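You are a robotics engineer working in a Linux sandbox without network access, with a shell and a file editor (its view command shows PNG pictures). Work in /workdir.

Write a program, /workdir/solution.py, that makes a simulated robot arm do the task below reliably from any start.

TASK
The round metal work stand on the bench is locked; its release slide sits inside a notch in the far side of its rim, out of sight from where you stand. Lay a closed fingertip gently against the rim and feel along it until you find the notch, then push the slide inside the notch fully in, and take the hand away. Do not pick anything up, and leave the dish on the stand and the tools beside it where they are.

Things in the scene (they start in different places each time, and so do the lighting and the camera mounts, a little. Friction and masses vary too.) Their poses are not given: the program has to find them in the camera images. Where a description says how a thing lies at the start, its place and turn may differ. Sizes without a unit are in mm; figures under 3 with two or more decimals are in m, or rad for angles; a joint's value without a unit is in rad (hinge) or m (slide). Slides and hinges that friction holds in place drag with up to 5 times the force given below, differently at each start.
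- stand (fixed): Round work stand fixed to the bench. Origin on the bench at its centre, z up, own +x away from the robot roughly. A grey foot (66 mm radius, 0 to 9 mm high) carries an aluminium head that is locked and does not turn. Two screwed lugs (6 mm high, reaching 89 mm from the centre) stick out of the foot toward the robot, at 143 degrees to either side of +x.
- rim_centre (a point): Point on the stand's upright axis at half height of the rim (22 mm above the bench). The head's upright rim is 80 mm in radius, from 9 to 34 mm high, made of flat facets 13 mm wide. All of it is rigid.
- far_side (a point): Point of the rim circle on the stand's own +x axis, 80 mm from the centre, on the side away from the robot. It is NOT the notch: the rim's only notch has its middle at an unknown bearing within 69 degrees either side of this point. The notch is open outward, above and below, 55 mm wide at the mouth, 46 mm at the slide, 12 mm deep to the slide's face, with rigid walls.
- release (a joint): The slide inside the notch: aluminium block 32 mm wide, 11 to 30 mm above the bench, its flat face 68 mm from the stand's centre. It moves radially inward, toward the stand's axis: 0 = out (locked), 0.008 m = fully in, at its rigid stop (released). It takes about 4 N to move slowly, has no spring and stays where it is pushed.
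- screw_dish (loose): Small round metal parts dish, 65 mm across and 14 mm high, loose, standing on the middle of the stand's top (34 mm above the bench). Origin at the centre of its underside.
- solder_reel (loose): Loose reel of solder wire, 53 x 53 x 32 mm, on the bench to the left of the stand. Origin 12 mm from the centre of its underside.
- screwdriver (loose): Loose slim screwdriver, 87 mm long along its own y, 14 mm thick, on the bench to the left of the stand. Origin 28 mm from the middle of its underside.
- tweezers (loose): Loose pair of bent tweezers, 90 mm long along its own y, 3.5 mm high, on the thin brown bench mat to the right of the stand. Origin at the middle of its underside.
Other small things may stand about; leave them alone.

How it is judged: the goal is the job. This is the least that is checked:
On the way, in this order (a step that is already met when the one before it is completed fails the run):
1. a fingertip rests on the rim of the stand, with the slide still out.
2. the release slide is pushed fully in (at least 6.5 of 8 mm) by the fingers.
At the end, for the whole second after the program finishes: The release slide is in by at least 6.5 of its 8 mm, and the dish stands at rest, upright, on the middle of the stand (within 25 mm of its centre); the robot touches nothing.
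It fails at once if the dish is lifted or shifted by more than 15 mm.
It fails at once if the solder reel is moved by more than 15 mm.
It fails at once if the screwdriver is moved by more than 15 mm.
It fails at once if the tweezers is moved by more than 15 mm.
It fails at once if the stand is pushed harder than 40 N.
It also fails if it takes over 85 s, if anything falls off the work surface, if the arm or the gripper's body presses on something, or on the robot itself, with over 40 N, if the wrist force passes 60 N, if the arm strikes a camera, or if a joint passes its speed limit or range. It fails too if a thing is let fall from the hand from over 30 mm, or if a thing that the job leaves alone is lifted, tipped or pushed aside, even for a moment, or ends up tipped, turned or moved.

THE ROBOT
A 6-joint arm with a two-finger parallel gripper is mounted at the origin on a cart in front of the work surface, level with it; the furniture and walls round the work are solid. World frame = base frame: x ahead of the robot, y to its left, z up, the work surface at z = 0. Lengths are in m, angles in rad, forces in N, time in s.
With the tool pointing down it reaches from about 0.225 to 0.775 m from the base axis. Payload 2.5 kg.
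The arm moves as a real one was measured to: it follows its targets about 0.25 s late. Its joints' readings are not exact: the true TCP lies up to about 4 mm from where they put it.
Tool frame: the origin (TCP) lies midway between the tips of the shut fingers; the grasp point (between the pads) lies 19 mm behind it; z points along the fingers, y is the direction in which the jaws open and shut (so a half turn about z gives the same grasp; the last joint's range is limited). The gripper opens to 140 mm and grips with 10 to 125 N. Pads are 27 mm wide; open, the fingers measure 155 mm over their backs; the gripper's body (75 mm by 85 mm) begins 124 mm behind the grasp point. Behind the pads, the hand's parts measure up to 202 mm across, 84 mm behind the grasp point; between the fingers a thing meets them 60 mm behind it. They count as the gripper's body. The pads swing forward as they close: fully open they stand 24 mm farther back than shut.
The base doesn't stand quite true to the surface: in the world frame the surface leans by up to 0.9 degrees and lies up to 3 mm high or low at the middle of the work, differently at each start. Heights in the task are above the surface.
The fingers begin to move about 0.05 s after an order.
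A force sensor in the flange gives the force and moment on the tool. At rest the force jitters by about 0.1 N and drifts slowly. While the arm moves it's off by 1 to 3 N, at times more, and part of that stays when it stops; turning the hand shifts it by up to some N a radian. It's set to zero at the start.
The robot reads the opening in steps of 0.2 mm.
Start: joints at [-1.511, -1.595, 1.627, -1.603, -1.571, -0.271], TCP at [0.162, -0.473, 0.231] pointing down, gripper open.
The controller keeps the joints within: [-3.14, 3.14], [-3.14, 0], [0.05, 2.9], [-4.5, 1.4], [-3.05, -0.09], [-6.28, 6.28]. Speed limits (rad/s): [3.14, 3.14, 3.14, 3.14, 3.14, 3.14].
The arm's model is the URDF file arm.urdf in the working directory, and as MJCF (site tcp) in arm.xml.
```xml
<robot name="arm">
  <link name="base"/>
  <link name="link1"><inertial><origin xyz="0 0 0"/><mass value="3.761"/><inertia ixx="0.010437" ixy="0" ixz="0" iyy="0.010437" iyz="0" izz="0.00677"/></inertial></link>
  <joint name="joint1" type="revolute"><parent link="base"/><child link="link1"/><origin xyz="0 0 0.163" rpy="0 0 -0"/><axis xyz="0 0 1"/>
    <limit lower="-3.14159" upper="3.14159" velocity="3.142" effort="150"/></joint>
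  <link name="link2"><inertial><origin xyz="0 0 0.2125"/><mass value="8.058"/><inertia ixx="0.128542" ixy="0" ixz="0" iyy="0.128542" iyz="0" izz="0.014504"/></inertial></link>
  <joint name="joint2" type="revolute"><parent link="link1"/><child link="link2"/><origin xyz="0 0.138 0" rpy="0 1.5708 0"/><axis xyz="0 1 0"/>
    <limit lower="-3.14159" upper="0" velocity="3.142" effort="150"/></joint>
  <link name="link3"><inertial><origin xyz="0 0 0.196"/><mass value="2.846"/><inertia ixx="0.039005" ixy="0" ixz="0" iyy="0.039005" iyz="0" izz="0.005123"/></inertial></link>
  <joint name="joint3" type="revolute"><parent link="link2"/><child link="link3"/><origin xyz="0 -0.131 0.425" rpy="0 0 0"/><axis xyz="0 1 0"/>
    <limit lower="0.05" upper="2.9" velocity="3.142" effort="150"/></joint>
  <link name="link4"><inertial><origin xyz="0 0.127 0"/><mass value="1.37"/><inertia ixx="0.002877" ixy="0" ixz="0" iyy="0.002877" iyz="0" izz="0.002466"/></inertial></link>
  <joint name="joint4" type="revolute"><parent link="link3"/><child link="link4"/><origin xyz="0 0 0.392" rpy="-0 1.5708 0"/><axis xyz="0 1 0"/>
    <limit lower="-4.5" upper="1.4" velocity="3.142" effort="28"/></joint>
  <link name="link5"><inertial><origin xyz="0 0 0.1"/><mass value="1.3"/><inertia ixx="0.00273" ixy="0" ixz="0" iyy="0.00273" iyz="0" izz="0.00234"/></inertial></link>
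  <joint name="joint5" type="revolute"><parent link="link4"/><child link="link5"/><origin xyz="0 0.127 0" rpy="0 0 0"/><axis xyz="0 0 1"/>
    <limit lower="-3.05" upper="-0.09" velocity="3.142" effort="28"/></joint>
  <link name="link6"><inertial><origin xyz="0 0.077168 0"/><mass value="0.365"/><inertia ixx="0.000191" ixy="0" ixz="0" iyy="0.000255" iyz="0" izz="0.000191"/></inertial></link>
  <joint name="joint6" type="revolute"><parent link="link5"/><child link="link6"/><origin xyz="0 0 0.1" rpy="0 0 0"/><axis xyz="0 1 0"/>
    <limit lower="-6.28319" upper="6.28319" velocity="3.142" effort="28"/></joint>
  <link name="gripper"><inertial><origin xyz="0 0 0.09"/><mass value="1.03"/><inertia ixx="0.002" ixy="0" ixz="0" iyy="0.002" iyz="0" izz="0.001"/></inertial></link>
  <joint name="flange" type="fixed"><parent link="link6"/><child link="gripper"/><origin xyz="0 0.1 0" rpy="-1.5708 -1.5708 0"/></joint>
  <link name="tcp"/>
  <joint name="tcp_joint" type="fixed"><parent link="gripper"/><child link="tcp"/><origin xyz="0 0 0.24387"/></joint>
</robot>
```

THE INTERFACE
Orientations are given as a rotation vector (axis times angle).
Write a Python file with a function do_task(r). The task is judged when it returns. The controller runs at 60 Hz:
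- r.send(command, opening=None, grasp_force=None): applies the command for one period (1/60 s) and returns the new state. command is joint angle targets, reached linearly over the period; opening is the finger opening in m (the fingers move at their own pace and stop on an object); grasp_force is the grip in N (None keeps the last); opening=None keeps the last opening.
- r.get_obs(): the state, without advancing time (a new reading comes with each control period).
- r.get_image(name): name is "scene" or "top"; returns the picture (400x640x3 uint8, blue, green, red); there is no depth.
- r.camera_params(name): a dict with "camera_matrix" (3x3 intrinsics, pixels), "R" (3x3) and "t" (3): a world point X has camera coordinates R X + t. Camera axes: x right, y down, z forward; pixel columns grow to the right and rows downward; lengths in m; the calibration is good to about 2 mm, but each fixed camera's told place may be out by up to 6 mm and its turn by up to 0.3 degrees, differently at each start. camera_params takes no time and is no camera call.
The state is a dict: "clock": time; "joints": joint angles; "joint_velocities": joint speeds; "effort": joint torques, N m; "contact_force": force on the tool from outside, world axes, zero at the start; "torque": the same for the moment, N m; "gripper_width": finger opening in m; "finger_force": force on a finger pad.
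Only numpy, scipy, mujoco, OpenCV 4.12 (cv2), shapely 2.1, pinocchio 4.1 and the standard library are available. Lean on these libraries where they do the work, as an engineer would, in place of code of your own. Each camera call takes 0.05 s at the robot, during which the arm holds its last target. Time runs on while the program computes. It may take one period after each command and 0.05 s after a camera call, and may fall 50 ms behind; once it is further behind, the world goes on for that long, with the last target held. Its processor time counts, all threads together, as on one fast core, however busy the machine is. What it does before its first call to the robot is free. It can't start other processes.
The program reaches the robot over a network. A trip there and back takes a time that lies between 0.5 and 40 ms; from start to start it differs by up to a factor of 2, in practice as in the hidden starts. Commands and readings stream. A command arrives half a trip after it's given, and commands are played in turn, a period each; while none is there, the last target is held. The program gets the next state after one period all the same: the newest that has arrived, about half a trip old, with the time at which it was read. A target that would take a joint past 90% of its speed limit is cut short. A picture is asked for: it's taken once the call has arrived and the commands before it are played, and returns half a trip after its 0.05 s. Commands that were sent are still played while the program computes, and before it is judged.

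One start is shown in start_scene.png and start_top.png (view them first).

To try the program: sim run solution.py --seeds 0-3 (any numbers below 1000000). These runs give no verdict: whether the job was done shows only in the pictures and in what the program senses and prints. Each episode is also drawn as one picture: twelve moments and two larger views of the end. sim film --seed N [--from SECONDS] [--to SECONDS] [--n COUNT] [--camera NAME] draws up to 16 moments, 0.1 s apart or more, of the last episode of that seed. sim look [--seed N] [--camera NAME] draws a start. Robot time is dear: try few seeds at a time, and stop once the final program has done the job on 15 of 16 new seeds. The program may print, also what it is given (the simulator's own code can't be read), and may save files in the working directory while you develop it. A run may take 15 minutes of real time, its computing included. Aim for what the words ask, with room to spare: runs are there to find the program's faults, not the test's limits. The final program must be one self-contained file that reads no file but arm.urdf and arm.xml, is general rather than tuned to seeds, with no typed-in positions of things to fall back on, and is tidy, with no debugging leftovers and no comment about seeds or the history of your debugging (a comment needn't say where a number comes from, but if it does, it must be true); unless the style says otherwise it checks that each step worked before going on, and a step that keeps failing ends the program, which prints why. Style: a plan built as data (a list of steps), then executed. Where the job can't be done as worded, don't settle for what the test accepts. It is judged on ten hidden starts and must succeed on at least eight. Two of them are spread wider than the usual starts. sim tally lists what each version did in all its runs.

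View /workdir/start_scene.png

View /workdir/start_top.png

```bash
cd /workdir; ls -la; cat arm.xml; sim --help; sim run --help; sim look --help; sim film --help
```

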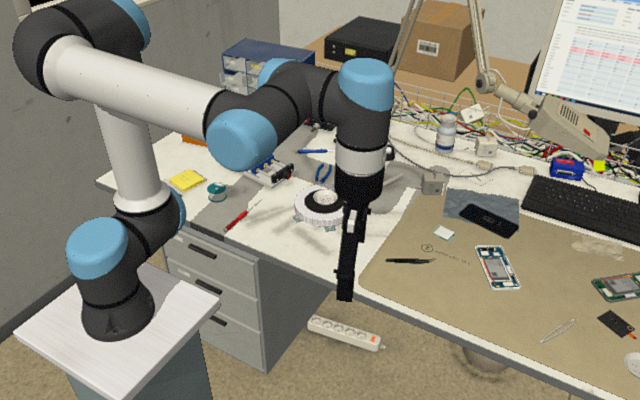

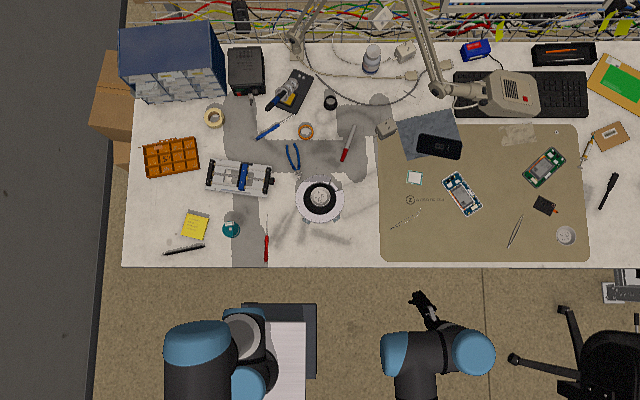

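```text
total 940
drwxr-xr-x  3 agent agent   4096 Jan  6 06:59 .
drwxr-xr-x 23 root  root    4096 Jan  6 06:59 ..
-rw-r--r--  1 agent agent   2854 Jan  1  1970 arm.urdf
-rw-r--r--  1 agent agent   1910 Jan  1  1970 arm.xml
drwxr-xr-x  2 agent agent   4096 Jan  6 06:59 pics
-rw-r--r--  1 agent agent 462498 Jan  1  1970 start_scene.png
-rw-r--r--  1 agent agent 478724 Jan  1  1970 start_top.png
<mujoco model="arm">
  <compiler angle="radian" eulerseq="XYZ"/>
  <worldbody>
    <body name="link1" pos="0 0 0.163" euler="0 0 -0">
      <joint name="joint1" axis="0 0 1" range="-3.14159 3.14159" armature="2.92"/>
      <inertial pos="0 0 0" mass="3.761" fullinertia="0.010437 0.010437 0.00677 0 0 0"/>
      <body name="link2" pos="0 0.138 0" euler="0 1.5708 0">
        <joint name="joint2" axis="0 1 0" range="-3.14159 0" armature="2.93"/>
        <inertial pos="0 0 0.2125" mass="8.058" fullinertia="0.128542 0.128542 0.014504 0 0 0"/>
        <body name="link3" pos="0 -0.131 0.425" euler="0 0 0">
          <joint name="joint3" axis="0 1 0" range="0.05 2.9" armature="2.59"/>
          <inertial pos="0 0 0.196" mass="2.846" fullinertia="0.039005 0.039005 0.005123 0 0 0"/>
          <body name="link4" pos="0 0 0.392" euler="-0 1.5708 0">
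            <joint name="joint4" axis="0 1 0" range="-4.5 1.4" armature="0.304"/>
            <inertial pos="0 0.127 0" mass="1.37" fullinertia="0.002877 0.002877 0.002466 0 0 0"/>
            <body name="link5" pos="0 0.127 0" euler="0 0 0">
              <joint name="joint5" axis="0 0 1" range="-3.05 -0.09" armature="0.299"/>
              <inertial pos="0 0 0.1" mass="1.3" fullinertia="0.00273 0.00273 0.00234 0 0 0"/>
              <body name="link6" pos="0 0 0.1" euler="0 0 0">
                <joint name="joint6" axis="0 1 0" range="-6.28319 6.28319" armature="0.292"/>
                <inertial pos="0 0.077168 0" mass="0.365" fullinertia="0.000191 0.000255 0.000191 0 0 0"/>
                <body name="gripper" pos="0 0.1 0" euler="-1.5708 -1.5708 0">
                  <inertial pos="0 0 0.090" mass="1.03" diaginertia="0.002 0.002 0.001"/>
                  <site name="tcp" pos="0 0 0.24387"/>
                </body>
              </body>
            </body>
          </body>
        </body>
      </body>
    </body>
  </worldbody>
</mujoco>usage: sim [-h] {run,look,film,tally} ...

positional arguments:
  {run,look,film,tally}

options:
  -h, --help            show this help message and exit
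usage: sim run [-h] [--seeds SEEDS] [--film] program

positional arguments:
  program

options:
  -h, --help     show this help message and exit
  --seeds SEEDS
  --film
usage: sim look [-h] [--seed SEED] [--camera CAMERA]

options:
  -h, --help       show this help message and exit
  --seed SEED
  --camera CAMERA
usage: sim film [-h] [--seed SEED] [--from START] [--to STOP] [--n N]
                [--camera CAMERA]

options:
  -h, --help       show this help message and exit
  --seed SEED
  --from START
  --to STOP
  --n N
  --camera CAMERA
```

```bash
cd /workdir; mkdir -p data; cat > grab.py <<'E'
import numpy as np, cv2, pickle, time, os
def do_task(r):
    d={}
    for n in ("scene","top"):
        d[n]=r.get_image(n); d[n+"_p"]=r.camera_params(n)
    d["obs"]=r.get_obs()
    print(d["top_p"],d["scene_p"],d["obs"])
    k=len(os.listdir("data"))
    pickle.dump(d,open(f"data/g{time.time():.3f}.pkl","wb"))
E
time sim run grab.py --seeds 0-5; ls data pics; sim look --seed 7 --camera top
```

```text
seed 0: ran (1.42 s)
  peaks (forces smoothed over 0.04 s; joint_speed as a share of its limit): {'wrist_N': 0.04, 'joint_speed': 0.0}
  printed:
    {'camera_matrix': array([[418.16889035,   0.        , 318.47807126],
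           [  0.        , 418.16889035, 205.6602144 ],
           [  0.        ,   0.        ,   1.        ]]), 'R': array([[ 0.00260886, -0.99997801, -0.00609703],
           [-0.98653948, -0.00157681, -0.16351567],
           [ 0.16350246,  0.00644155, -0.9865219 ]]), 't': array([-0.19981932,  0.52747043,  1.28549122])} {'camera_matrix': array([[523.38681018,   0.        , 319.75924405],
           [  0.        , 523.38681018, 200.82997609],
           [  0.        ,   0.        ,   1.        ]]), 'R': array([[ 0.47348228, -0.88013255, -0.03436902],
           [-0.54904205, -0.26440508, -0.79286996],
           [ 0.68874332,  0.39427992, -0.6084209 ]]), 't': array([-0.43644811,  0.25533835,  1.12950801])} {'clock': 0.1167, 'joints': array([-1.511316, -1.5945  ,  1.6272  , -1.6035  , -1.5708  , -0.271296]), 'joint_velocities': array([-0.00261638,  0.00133007, -0.00401437, -0.00039867, -0.00069761,
            0.00081455]), 'effort': array([-8.89465780e-02, -2.24102270e+01, -2.37159811e+01, -2.67127342e+00,
            1.59843030e-04, -5.09672538e-02]), 'contact_force': array([ 0.22203071, -0.00170259, -0.05859203]), 'torque': array([ 0.00168519, -0.00595227, -0.0005196 ]), 'finger_force': 0.0, 'gripper_width': 0.140068}
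seed 1: ran (1.42 s)
  peaks (forces smoothed over 0.04 s; joint_speed as a share of its limit): {'wrist_N': 0.02, 'joint_speed': 0.0}
  printed:
    {'camera_matrix': array([[418.16889035,   0.        , 318.47807126],
           [  0.        , 418.16889035, 205.6602144 ],
           [  0.        ,   0.        ,   1.        ]]), 'R': array([[-0.01907699, -0.99980504,  0.00509395],
           [-0.99169907,  0.01827386, -0.12727539],
           [ 0.12715749, -0.0074797 , -0.99185434]]), 't': array([-0.20614266,  0.49949969,  1.29410347])} {'camera_matrix': array([[523.38681018,   0.        , 319.75924405],
           [  0.        , 523.38681018, 200.82997609],
           [  0.        ,   0.        ,   1.        ]]), 'R': array([[ 0.48792365, -0.87283523, -0.00944283],
           [-0.540088  , -0.29338073, -0.78881728],
           [ 0.68573717,  0.38998257, -0.61455523]]), 't': array([-0.43638448,  0.26855511,  1.1114022 ])} {'clock': 0.125, 'joints': array([-1.51128 , -1.594488,  1.6272  , -1.603488, -1.5708  , -0.271308]), 'joint_velocities': array([ 0.00141098, -0.00222901,  0.00117491,  0.00035946,  0.00143069,
           -0.00214312]), 'effort': array([ 3.24627550e-01, -2.27763180e+01, -2.36921810e+01, -2.69069872e+00,
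            1.22001419e-02, -4.07794214e-02]), 'contact_force': array([ 0.09071553,  0.40781641, -0.07240908]), 'torque': array([-0.00768413,  0.00564083, -0.00190058]), 'finger_force': 0.0, 'gripper_width': 0.140068}
seed 2: ran (1.42 s)
  peaks (forces smoothed over 0.04 s; joint_speed as a share of its limit): {'wrist_N': 0.02, 'joint_speed': 0.0}
  printed:
    {'camera_matrix': array([[418.16889035,   0.        , 318.47807126],
           [  0.        , 418.16889035, 205.6602144 ],
           [  0.        ,   0.        ,   1.        ]]), 'R': array([[-0.02907533, -0.99941634, -0.01793308],
           [-0.98634675,  0.03159519, -0.1616225 ],
           [ 0.16209477,  0.01298901, -0.9866897 ]]), 't': array([-0.19520559,  0.51799059,  1.31072572])} {'camera_matrix': array([[523.38681018,   0.        , 319.75924405],
           [  0.        , 523.38681018, 200.82997609],
           [  0.        ,   0.        ,   1.        ]]), 'R': array([[ 0.48969531, -0.87186963, -0.00646919],
           [-0.53101574, -0.29234963, -0.79533262],
           [ 0.6915351 ,  0.39290589, -0.60613874]]), 't': array([-0.44588901,  0.24064208,  1.13436391])} {'clock': 0.1167, 'joints': array([-1.511292, -1.5945  ,  1.627212, -1.6035  , -1.5708  , -0.271296]), 'joint_velocities': array([ 2.03370945e-03, -3.98322521e-04,  2.46719614e-04, -1.89147748e-03,
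            1.20047253e-03,  4.47443753e-05]), 'effort': array([-2.03590839e-01, -2.23221179e+01, -2.36520944e+01, -2.62511408e+00,
           -3.28205063e-02,  1.77314947e-02]), 'contact_force': array([-0.20446827, -0.00082713,  0.26158076]), 'torque': array([-0.01277865, -0.00667338,  0.00034409]), 'finger_force': 0.0, 'gripper_width': 0.140068}
seed 3: ran (1.42 s)
  peaks (forces smoothed over 0.04 s; joint_speed as a share of its limit): {'wrist_N': 0.02, 'joint_speed': 0.0}
  printed:
    {'camera_matrix': array([[418.16889035,   0.        , 318.47807126],
           [  0.        , 418.16889035, 205.6602144 ],
           [  0.        ,   0.        ,   1.        ]]), 'R': array([[-0.01228255, -0.9998839 , -0.00901861],
           [-0.98681484,  0.01357672, -0.1612828 ],
           [ 0.16138652,  0.00691873, -0.98686702]]), 't': array([-0.20460498,  0.51046372,  1.30070338])} {'camera_matrix': array([[523.38681018,   0.        , 319.75924405],
           [  0.        , 523.38681018, 200.82997609],
           [  0.        ,   0.        ,   1.        ]]), 'R': array([[ 0.51567073, -0.85639543,  0.02589521],
           [-0.50015375, -0.3254274 , -0.80246074],
           [ 0.69565072,  0.40085393, -0.59614277]]), 't': array([-0.43566564,  0.23547478,  1.12407843])} {'clock': 0.1167, 'joints': array([-1.511316, -1.5945  ,  1.627188, -1.603512, -1.570788, -0.271308]), 'joint_velocities': array([-0.00086489,  0.00095673,  0.0001369 , -0.0030663 , -0.00175089,
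           -0.00097712]), 'effort': array([-4.00075108e-01, -2.25590580e+01, -2.36915456e+01, -2.59374104e+00,
           -9.57417886e-03, -2.06286255e-02]), 'contact_force': array([-0.36647506, -0.01018283, -0.03147871]), 'torque': array([ 0.00245675,  0.00324724, -0.00388945]), 'finger_force': 0.0, 'gripper_width': 0.140068}
seed 4: ran (1.42 s)
  peaks (forces smoothed over 0.04 s; joint_speed as a share of its limit): {'wrist_N': 0.03, 'joint_speed': 0.0}
  printed:
    {'camera_matrix': array([[418.16889035,   0.        , 318.47807126],
           [  0.        , 418.16889035, 205.6602144 ],
           [  0.        ,   0.        ,   1.        ]]), 'R': array([[-0.03255278, -0.99944783,  0.00666029],
           [-0.98708668,  0.031103  , -0.15713846],
           [ 0.15684454, -0.01168957, -0.98755412]]), 't': array([-0.20319925,  0.53805233,  1.27717035])} {'camera_matrix': array([[523.38681018,   0.        , 319.75924405],
           [  0.        , 523.38681018, 200.82997609],
           [  0.        ,   0.        ,   1.        ]]), 'R': array([[ 0.48396368, -0.87508625,  0.00179477],
           [-0.55236517, -0.30707327, -0.77498305],
           [ 0.67872813,  0.37407228, -0.63197948]]), 't': array([-0.4411321 ,  0.25595425,  1.12978908])} {'clock': 0.125, 'joints': array([-1.511304, -1.594512,  1.627212, -1.603512, -1.5708  , -0.271296]), 'joint_velocities': array([-0.00098167, -0.00264483, -0.00016256, -0.00069436, -0.00259775,
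            0.00177949]), 'effort': array([ 2.66638231e-01, -2.27920437e+01, -2.37209741e+01, -2.63997628e+00,
           -4.75015356e-02,  1.50367303e-02]), 'contact_force': array([0.26848742, 0.25644311, 0.0849759 ]), 'torque': array([0.0045997 , 0.0030313 , 0.01113018]), 'finger_force': 0.0, 'gripper_width': 0.140068}
seed 5: ran (1.42 s)
  peaks (forces smoothed over 0.04 s; joint_speed as a share of its limit): {'wrist_N': 0.04, 'joint_speed': 0.0}
  printed:
    {'camera_matrix': array([[418.16889035,   0.        , 318.47807126],
           [  0.        , 418.16889035, 205.6602144 ],
           [  0.        ,   0.        ,   1.        ]]), 'R': array([[-0.01967293, -0.99973465, -0.0119834 ],
           [-0.98511342,  0.0214297 , -0.17056467],
           [ 0.17077622,  0.0084495 , -0.98527361]]), 't': array([-0.20380516,  0.52165135,  1.30432309])} {'camera_matrix': array([[523.38681018,   0.        , 319.75924405],
           [  0.        , 523.38681018, 200.82997609],
           [  0.        ,   0.        ,   1.        ]]), 'R': array([[ 0.47421714, -0.88013058, -0.02209669],
           [-0.52704661, -0.26369133, -0.80789155],
           [ 0.70522335,  0.394762  , -0.58891679]]), 't': array([-0.42936545,  0.2848389 ,  1.10308311])} {'clock': 0.1167, 'joints': array([-1.511304, -1.5945  ,  1.6272  , -1.6035  , -1.570788, -0.271296]), 'joint_velocities': array([-0.00205351,  0.00083022,  0.00041934,  0.00246441,  0.00122782,
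            0.00045458]), 'effort': array([-2.02266427e-01, -2.21719060e+01, -2.37439646e+01, -2.68440669e+00,
           -1.45255805e-02, -4.34563891e-03]), 'contact_force': array([ 0.1077452 ,  0.05630249, -0.22736324]), 'torque': array([-0.00080898,  0.00706018,  0.00130982]), 'finger_force': 0.0, 'gripper_width': 0.140068}
6 run
data:
g1799218808.021.pkl
g1799218808.031.pkl
g1799218808.032.pkl
g1799218808.162.pkl
g1799218813.206.pkl
g1799218813.236.pkl

pics:
picture: /workdir/pics/look_1.png

real	0m12.365s
user	0m0.021s
sys	0m0.012s
```

```bash
cd /workdir; cat > v.py <<'E'
import pickle,glob,cv2,numpy as np
rows=[]
def ortho(img,p,c,half,res,z):
    n=int(2*half/res); g=(np.arange(n)-n/2+.5)*res
    X=c[0]-g[:,None]+0*g[None]; Y=c[1]-g[None]+0*g[:,None]
    P=np.stack([X,Y,0*X+z],-1)@p['R'].T+p['t']; P=P@p['camera_matrix'].T
    return cv2.remap(img,(P[...,0]/P[...,2]).astype('f'),(P[...,1]/P[...,2]).astype('f'),cv2.INTER_CUBIC)
a=[];b=[]
for f in sorted(glob.glob('data/g*.pkl')):
    d=pickle.load(open(f,'rb'))
    a.append(ortho(d['top'],d['top_p'],(.52,-.2),.25,.001,.034))
    b.append(ortho(d['scene'],d['scene_p'],(.52,-.2),.25,.001,.034))
cv2.imwrite('a.png',np.vstack([np.hstack(a[:3]),np.hstack(a[3:6])]))
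cv2.imwrite('b.png',np.vstack([np.hstack(b[:3]),np.hstack(b[3:6])]))
E
python3 v.py
```

View /workdir/a.png

View /workdir/b.png

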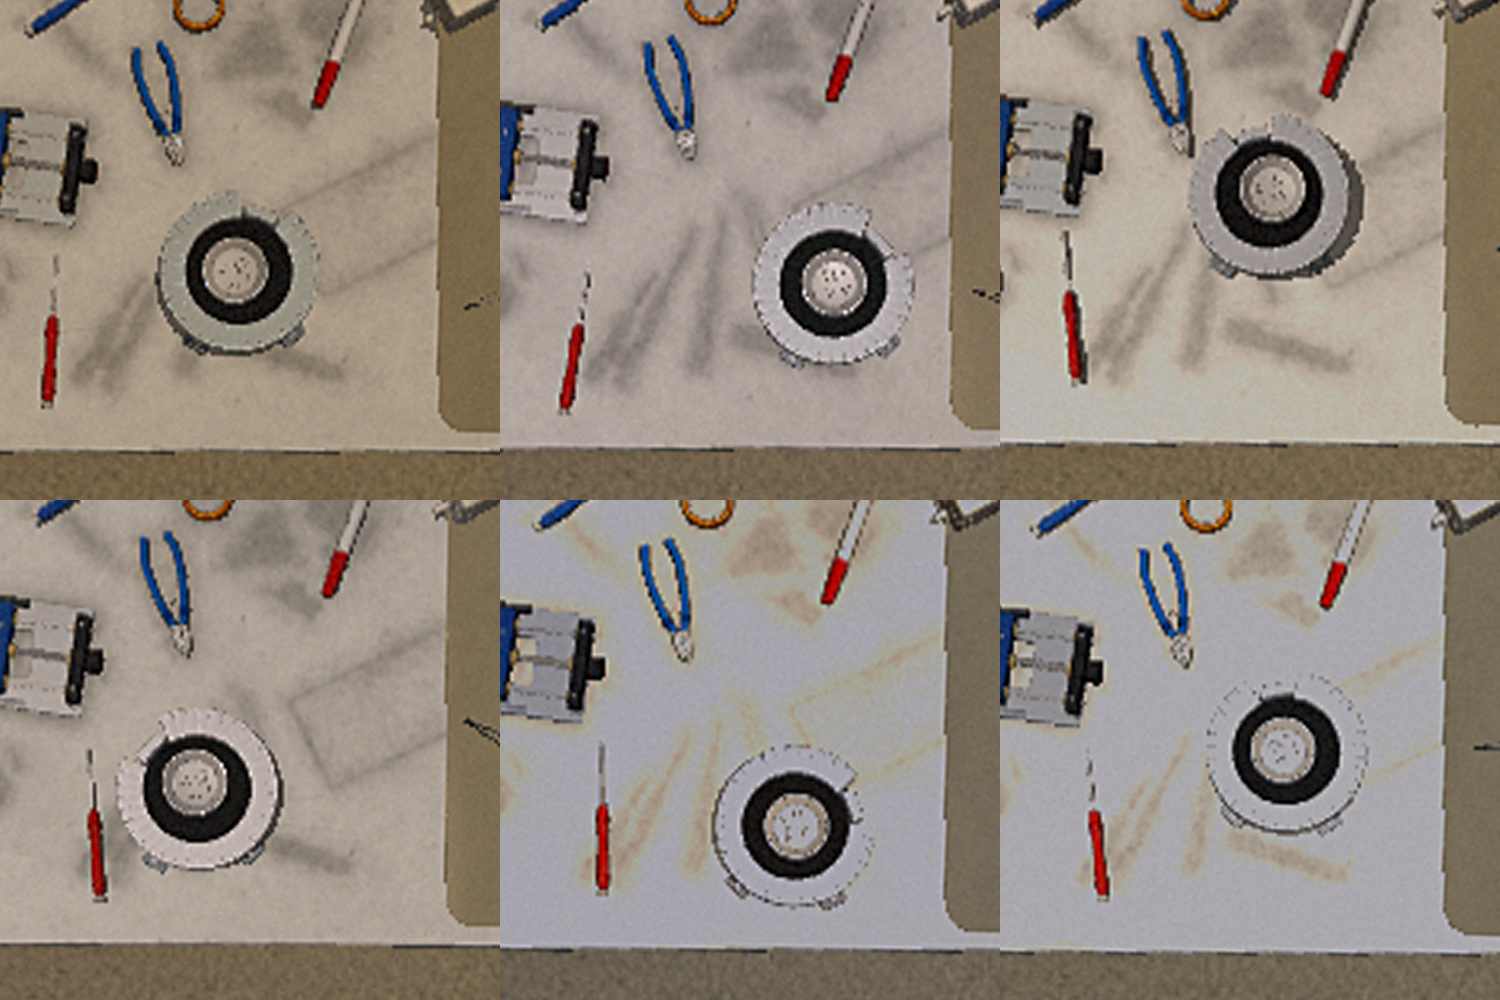

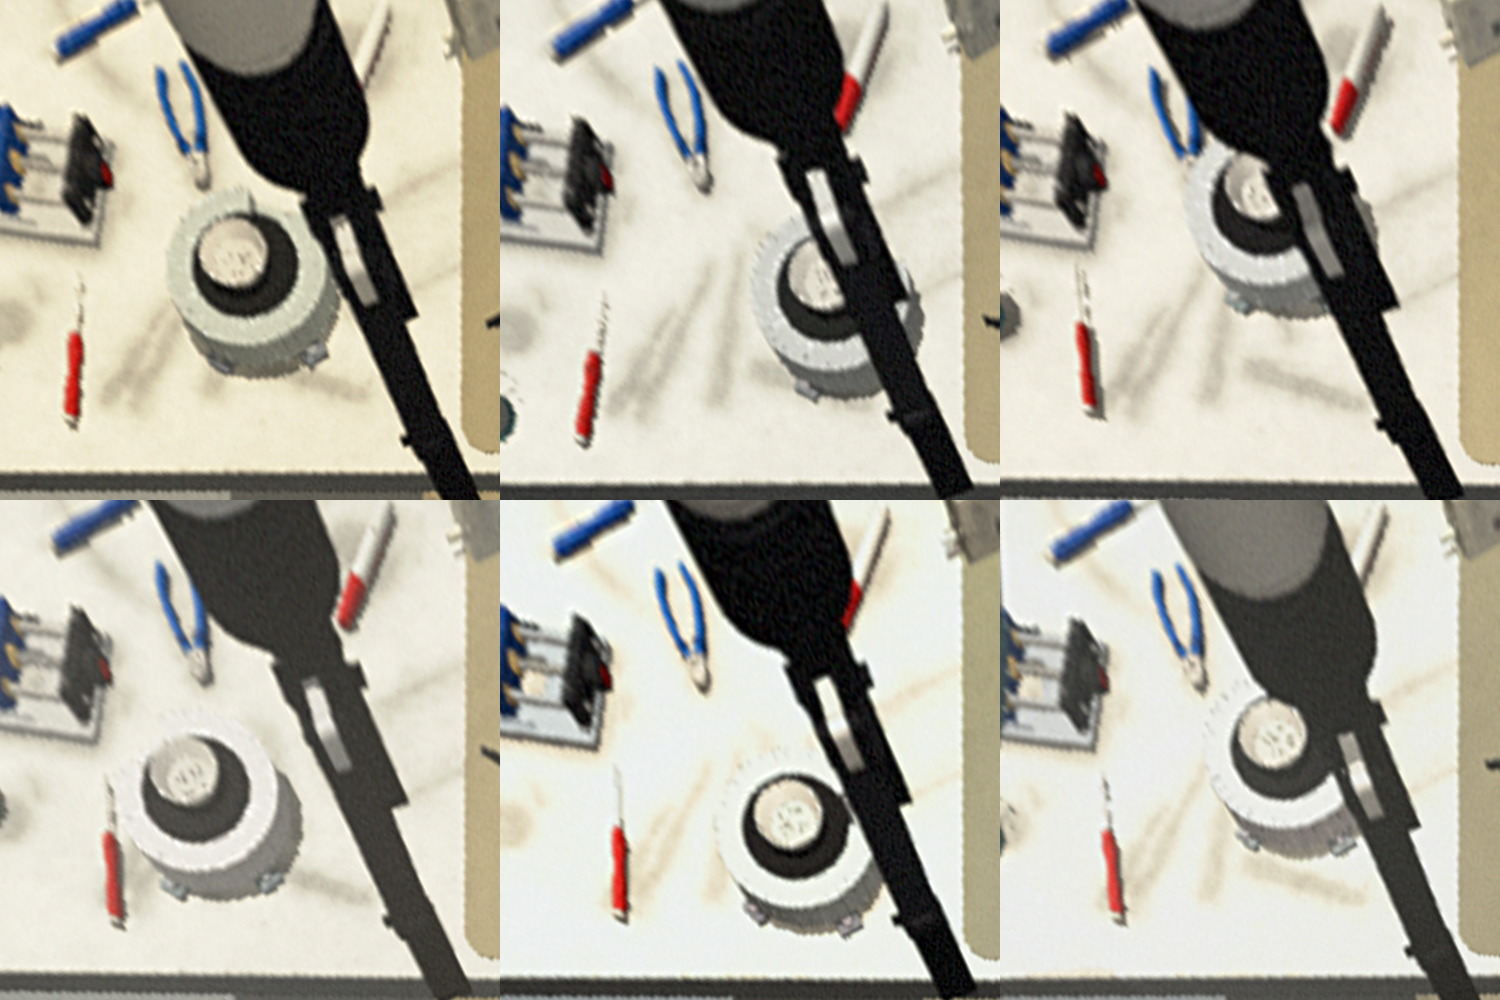

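```bash
cd /workdir; cat > base.py <<'E'
import cv2, mujoco, numpy as np
from scipy.optimize import least_squares
from scipy.spatial.transform import Rotation
from scipy.ndimage import map_coordinates
DT=1/60
TOP=0.034
def sample(grey,cam,xy):
    pts=np.concatenate([xy,np.full(xy.shape[:-1]+(1,),TOP)],-1)
    uv=(pts@cam["R"].T+cam["t"])@cam["camera_matrix"].T
    uv=(uv[...,:2]/uv[...,2:]).astype(np.float32)
    return cv2.remap(grey,uv[...,0],uv[...,1],cv2.INTER_LINEAR,borderMode=cv2.BORDER_REPLICATE)
def find(img,cam):
    grey=np.log(img.max(2).astype(np.float32)+10)
    res=.003
    grid=np.stack(np.meshgrid(np.arange(.15,.9,res),np.arange(-.7,.4,res),indexing='ij'),-1)
    plan=sample(grey,cam,grid)
    k=np.arange(-25,26)*res; rad=np.hypot(*np.meshgrid(k,k))
    mask=((rad<.026)|((rad>.038)&(rad<.049))|((rad>.057)&(rad<.075))).astype(np.float32)
    t=1-((rad>.033)&(rad<.053)).astype(np.float32)
    sc=cv2.matchTemplate(plan,t,cv2.TM_CCOEFF_NORMED)
    _,best,_,(j,i)=cv2.minMaxLoc(sc)
    c=grid[i+25,j+25]
    sc2=sc.copy(); cv2.circle(sc2,(j,i),15,0,-1)
    a=np.linspace(0,2*np.pi,72,endpoint=False); u=np.c_[np.cos(a),np.sin(a)]
    rr=np.arange(.042,.066,.0005)
    prof=sample(img.max(2).astype(np.float32),cam,c+u[:,None]*rr[None,:,None])
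    g=cv2.GaussianBlur(np.gradient(prof,axis=1),(9,1),2)
    e=c+u*rr[g.argmax(1)][:,None]
    f=least_squares(lambda p:np.linalg.norm(e-p[:2],axis=1)-p[2],[*c,.053],loss='cauchy',f_scale=.001)
    return f.x,best,sc2.max(),np.median(abs(f.fun))
class Arm:
    def __init__(s,r):
        s.m=mujoco.MjModel.from_xml_path("arm.xml"); s.d=mujoco.MjData(s.m); s.r=r
        s.o=r.get_obs(); s.q=np.array(s.o["joints"]); s.pos,R=s.fk(s.q); s.yaw=np.arctan2(R[1,0],R[0,0]); s.log=[]; s.tag=0
    def fk(s,q):
        s.d.qpos[:]=q; mujoco.mj_kinematics(s.m,s.d); return s.d.site_xpos[0].copy(),s.d.site_xmat[0].reshape(3,3).copy()
    def step(s,pos,yaw,**k):
        c,n=np.cos(yaw),np.sin(yaw); Rt=np.array([[c,n,0],[n,-c,0],[0,0,-1]]); J=np.zeros((6,6))
        for _ in range(2):
            p,R=s.fk(s.q); mujoco.mj_comPos(s.m,s.d); mujoco.mj_jacSite(s.m,s.d,J[:3],J[3:],0)
            s.q=s.q+np.linalg.solve(J,np.r_[pos-p,Rotation.from_matrix(Rt@R.T).as_rotvec()])
        s.pos=np.array(pos); s.yaw=yaw
        s.o=s.r.send(s.q,**k); s.tcp,R=s.fk(s.o["joints"]); s.F=s.o["contact_force"]
        s.log.append(np.r_[s.o["clock"],s.tag,s.pos,yaw,s.tcp,np.arctan2(R[1,0],R[0,0]),s.F,s.o["torque"],s.o["gripper_width"]])
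    def move(s,pos,yaw,T,**k):
        p0,y0=s.pos,s.yaw; n=int(T/DT)
        for i in range(1,n+1):
            t=i/n; w=t**3*(10-15*t+6*t*t); s.step(p0+w*(pos-p0),y0+w*(yaw-y0),**k)
    def hold(s,T):
        F=[]
        for i in range(int(T/DT)): s.step(s.pos,s.yaw); F.append(s.F)
        return np.mean(F[-12:],0)
E
cat > t.py <<'E'
from base import *
import glob,pickle,time
for f in sorted(glob.glob('data/g*.pkl')):
    d=pickle.load(open(f,'rb')); t=time.time(); print(find(d['top'],d['top_p']),time.time()-t)
class R:
    def get_obs(s): return d['obs']
a=Arm(R()); print(a.pos,a.yaw)
E
python3 t.py
cat base.py > exp1.py; cat >> exp1.py <<'E'
def do_task(r):
    import time
    c=find(r.get_image("top"),r.camera_params("top"))[0][:2]
    a=Arm(r); print(c,a.yaw)
    P=lambda th,rad,z:np.array([c[0]+rad*np.cos(th),c[1]+rad*np.sin(th),z])
    th=np.radians(-115)
    y0=th+np.pi*np.round((a.yaw-th-1.7)/np.pi)
    a.move(P(th,.072,.2),y0,2.5,opening=0,grasp_force=60); a.move(P(th,.072,.075),y0,1.5); a.hold(1)
    a.tag=1
    n=600
    for sgn in (1,-1):
        for i in range(n):
            w=(i/n if sgn>0 else 1-i/n)*3.6
            a.step(P(th+w,.093,.075) if i else a.pos*0+P(th+w,.093,.075),y0+w) if i or sgn<0 else a.move(P(th,.093,.075),y0,1)
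        a.hold(1)
    a.tag=2
    a.move(P(th,.072,.05),y0,1); b=a.hold(1)
    while (a.F-b)[2]<3 and a.pos[2]>.02: a.step(a.pos-[0,0,.004*DT],y0)
    a.hold(.6); z=a.tcp[2]; print("top",z,a.F-b)
    a.move(a.pos+[0,0,.012],y0,.5); a.move(P(th,.11,z+.012),y0,1); a.move(P(th,.11,z-.012),y0,1)
    a.tag=3; b=a.hold(1); u=np.array([np.cos(th),np.sin(th),0])
    while (a.F-b)@u<2.5 and (a.pos-P(0,0,0))@u>.075: a.step(a.pos-u*.004*DT,y0)
    a.hold(1); print(a.F-b)
    cv2.imwrite("data/closed.png",r.get_image("scene"))
    for k in range(8):
        if (a.F-b)@u>18: break
        a.move(a.pos-u*.0005,y0,.05); a.hold(.8)
    for k in range(360):
        a.step(a.pos+u*.001*DT,y0)
    a.hold(1)
    np.savez(f"data/e{time.time():.2f}.npz",log=a.log,c=c)
E
sim run exp1.py --seeds 0-1
```

```text
(array([ 0.49908481, -0.18916493,  0.05359462]), 0.8966596722602844, np.float32(0.35401413), np.float64(0.00032756859289588547)) 0.0420992374420166
(array([ 0.48618053, -0.28335855,  0.05373484]), 0.9315645694732666, np.float32(0.34336212), np.float64(0.0005119816345845081)) 0.026630878448486328
(array([ 0.57587589, -0.21913639,  0.05386834]), 0.858019232749939, np.float32(0.34606028), np.float64(0.0004564117048392914)) 0.025251150131225586
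(array([ 0.48126085, -0.14705448,  0.05403804]), 0.8447291851043701, np.float32(0.3485949), np.float64(0.0004486740747703735)) 0.026949644088745117
(array([ 0.44401479, -0.24555281,  0.05377533]), 0.9388361573219299, np.float32(0.3391453), np.float64(0.0005223328379255661)) 0.025738954544067383
(array([ 0.51909549, -0.23641516,  0.05372037]), 0.9285482168197632, np.float32(0.35456085), np.float64(0.0003927510690570138)) 0.02527618408203125
[ 0.16240237 -0.47289747  0.2311938 ] -1.2400043267898846
seed 0: ran (54.05 s)
  peaks (forces smoothed over 0.04 s; joint_speed as a share of its limit): {'wrist_N': 20.55, 'joint_speed': 0.37}
  printed:
    [ 0.4812616  -0.14700177] -1.2400043268207321
    top 0.03800259542031226 [-6.58314931  4.74093222 19.33555871]
    [-2.83036014 -6.82032289 -2.46948811]
seed 1: ran (54.85 s)
  peaks (forces smoothed over 0.04 s; joint_speed as a share of its limit): {'wrist_N': 20.16, 'joint_speed': 0.36}
  printed:
    [ 0.49905427 -0.1891408 ] -1.2399803267898846
    top 0.03594059560260063 [-6.14560866  4.91072385 17.65894753]
    [-3.35054544 -6.19378265 -1.05470907]
seed 0 drawn, picture: /workdir/pics/film_8_0.png
seed 1 drawn, picture: /workdir/pics/film_8_1.png
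2 run
```

```bash
cd /workdir; python3 -c "import matplotlib; print(1)"; cat > plot.py <<'E'
import numpy as np,cv2
def plot(panels,fn,W=1500,H=230):
    ims=[]
    for title,x,ys in panels:
        im=np.full((H,W,3),255,np.uint8); ys=np.atleast_2d(ys); lo,hi=ys.min(),ys.max()+1e-9
        fx=lambda v:(60+(v-x.min())/(np.ptp(x)+1e-9)*(W-70)); fy=lambda v:H-20-(v-lo)/(hi-lo)*(H-35)
        for v in np.linspace(lo,hi,5): cv2.line(im,(60,int(fy(v))),(W,int(fy(v))),(220,)*3); cv2.putText(im,f"{v:.2f}",(0,int(fy(v))),0,.4,(0,0,0))
        for v in np.linspace(x.min(),x.max(),13): cv2.line(im,(int(fx(v)),10),(int(fx(v)),H-20),(220,)*3); cv2.putText(im,f"{v:.1f}",(int(fx(v))-20,H-4),0,.4,(0,0,0))
        for y,c in zip(ys,[(0,0,220),(0,150,0),(220,0,0),(0,0,0)]): cv2.polylines(im,[np.c_[fx(x),fy(y)].astype(np.int32)],False,c)
        cv2.putText(im,title,(70,12),0,.5,(0,0,0)); ims.append(im)
    cv2.imwrite(fn,np.vstack(ims))
E
cat > p1.py <<'E'
from plot import *
import glob
P=[]
for f in sorted(glob.glob('data/e*.npz')):
    d=np.load(f);L=d['log'];c=d['c']
    P.append(("F",L[:,0],L[:,10:13].T))
    M=L[L[:,1]==3]; u=np.array([np.cos(np.radians(-115)),np.sin(np.radians(-115))])
    P.append(("r",M[:,0],[(M[:,2:4]-c)@u*1e3,(M[:,6:8]-c)@u*1e3]))
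    P.append(("Fr",M[:,0],[M[:,10:12]@u,M[:,10:12]@[-u[1],u[0]],M[:,12]]))
plot(P,'a.png')
E
python3 p1.py; python3 -c "
import cv2;i=cv2.imread('data/closed.png');cv2.imwrite('b.png',cv2.resize(i[80:280,200:450],None,fx=4,fy=4,interpolation=2))"
```

View /workdir/a.png

View /workdir/pics/film_8_0.png

View /workdir/b.png

```text
Traceback (most recent call last):
  File "<string>", line 1, in <module>
    import matplotlib; print(1)
    ^^^^^^^^^^^^^^^^^
ModuleNotFoundError: No module named 'matplotlib'
```

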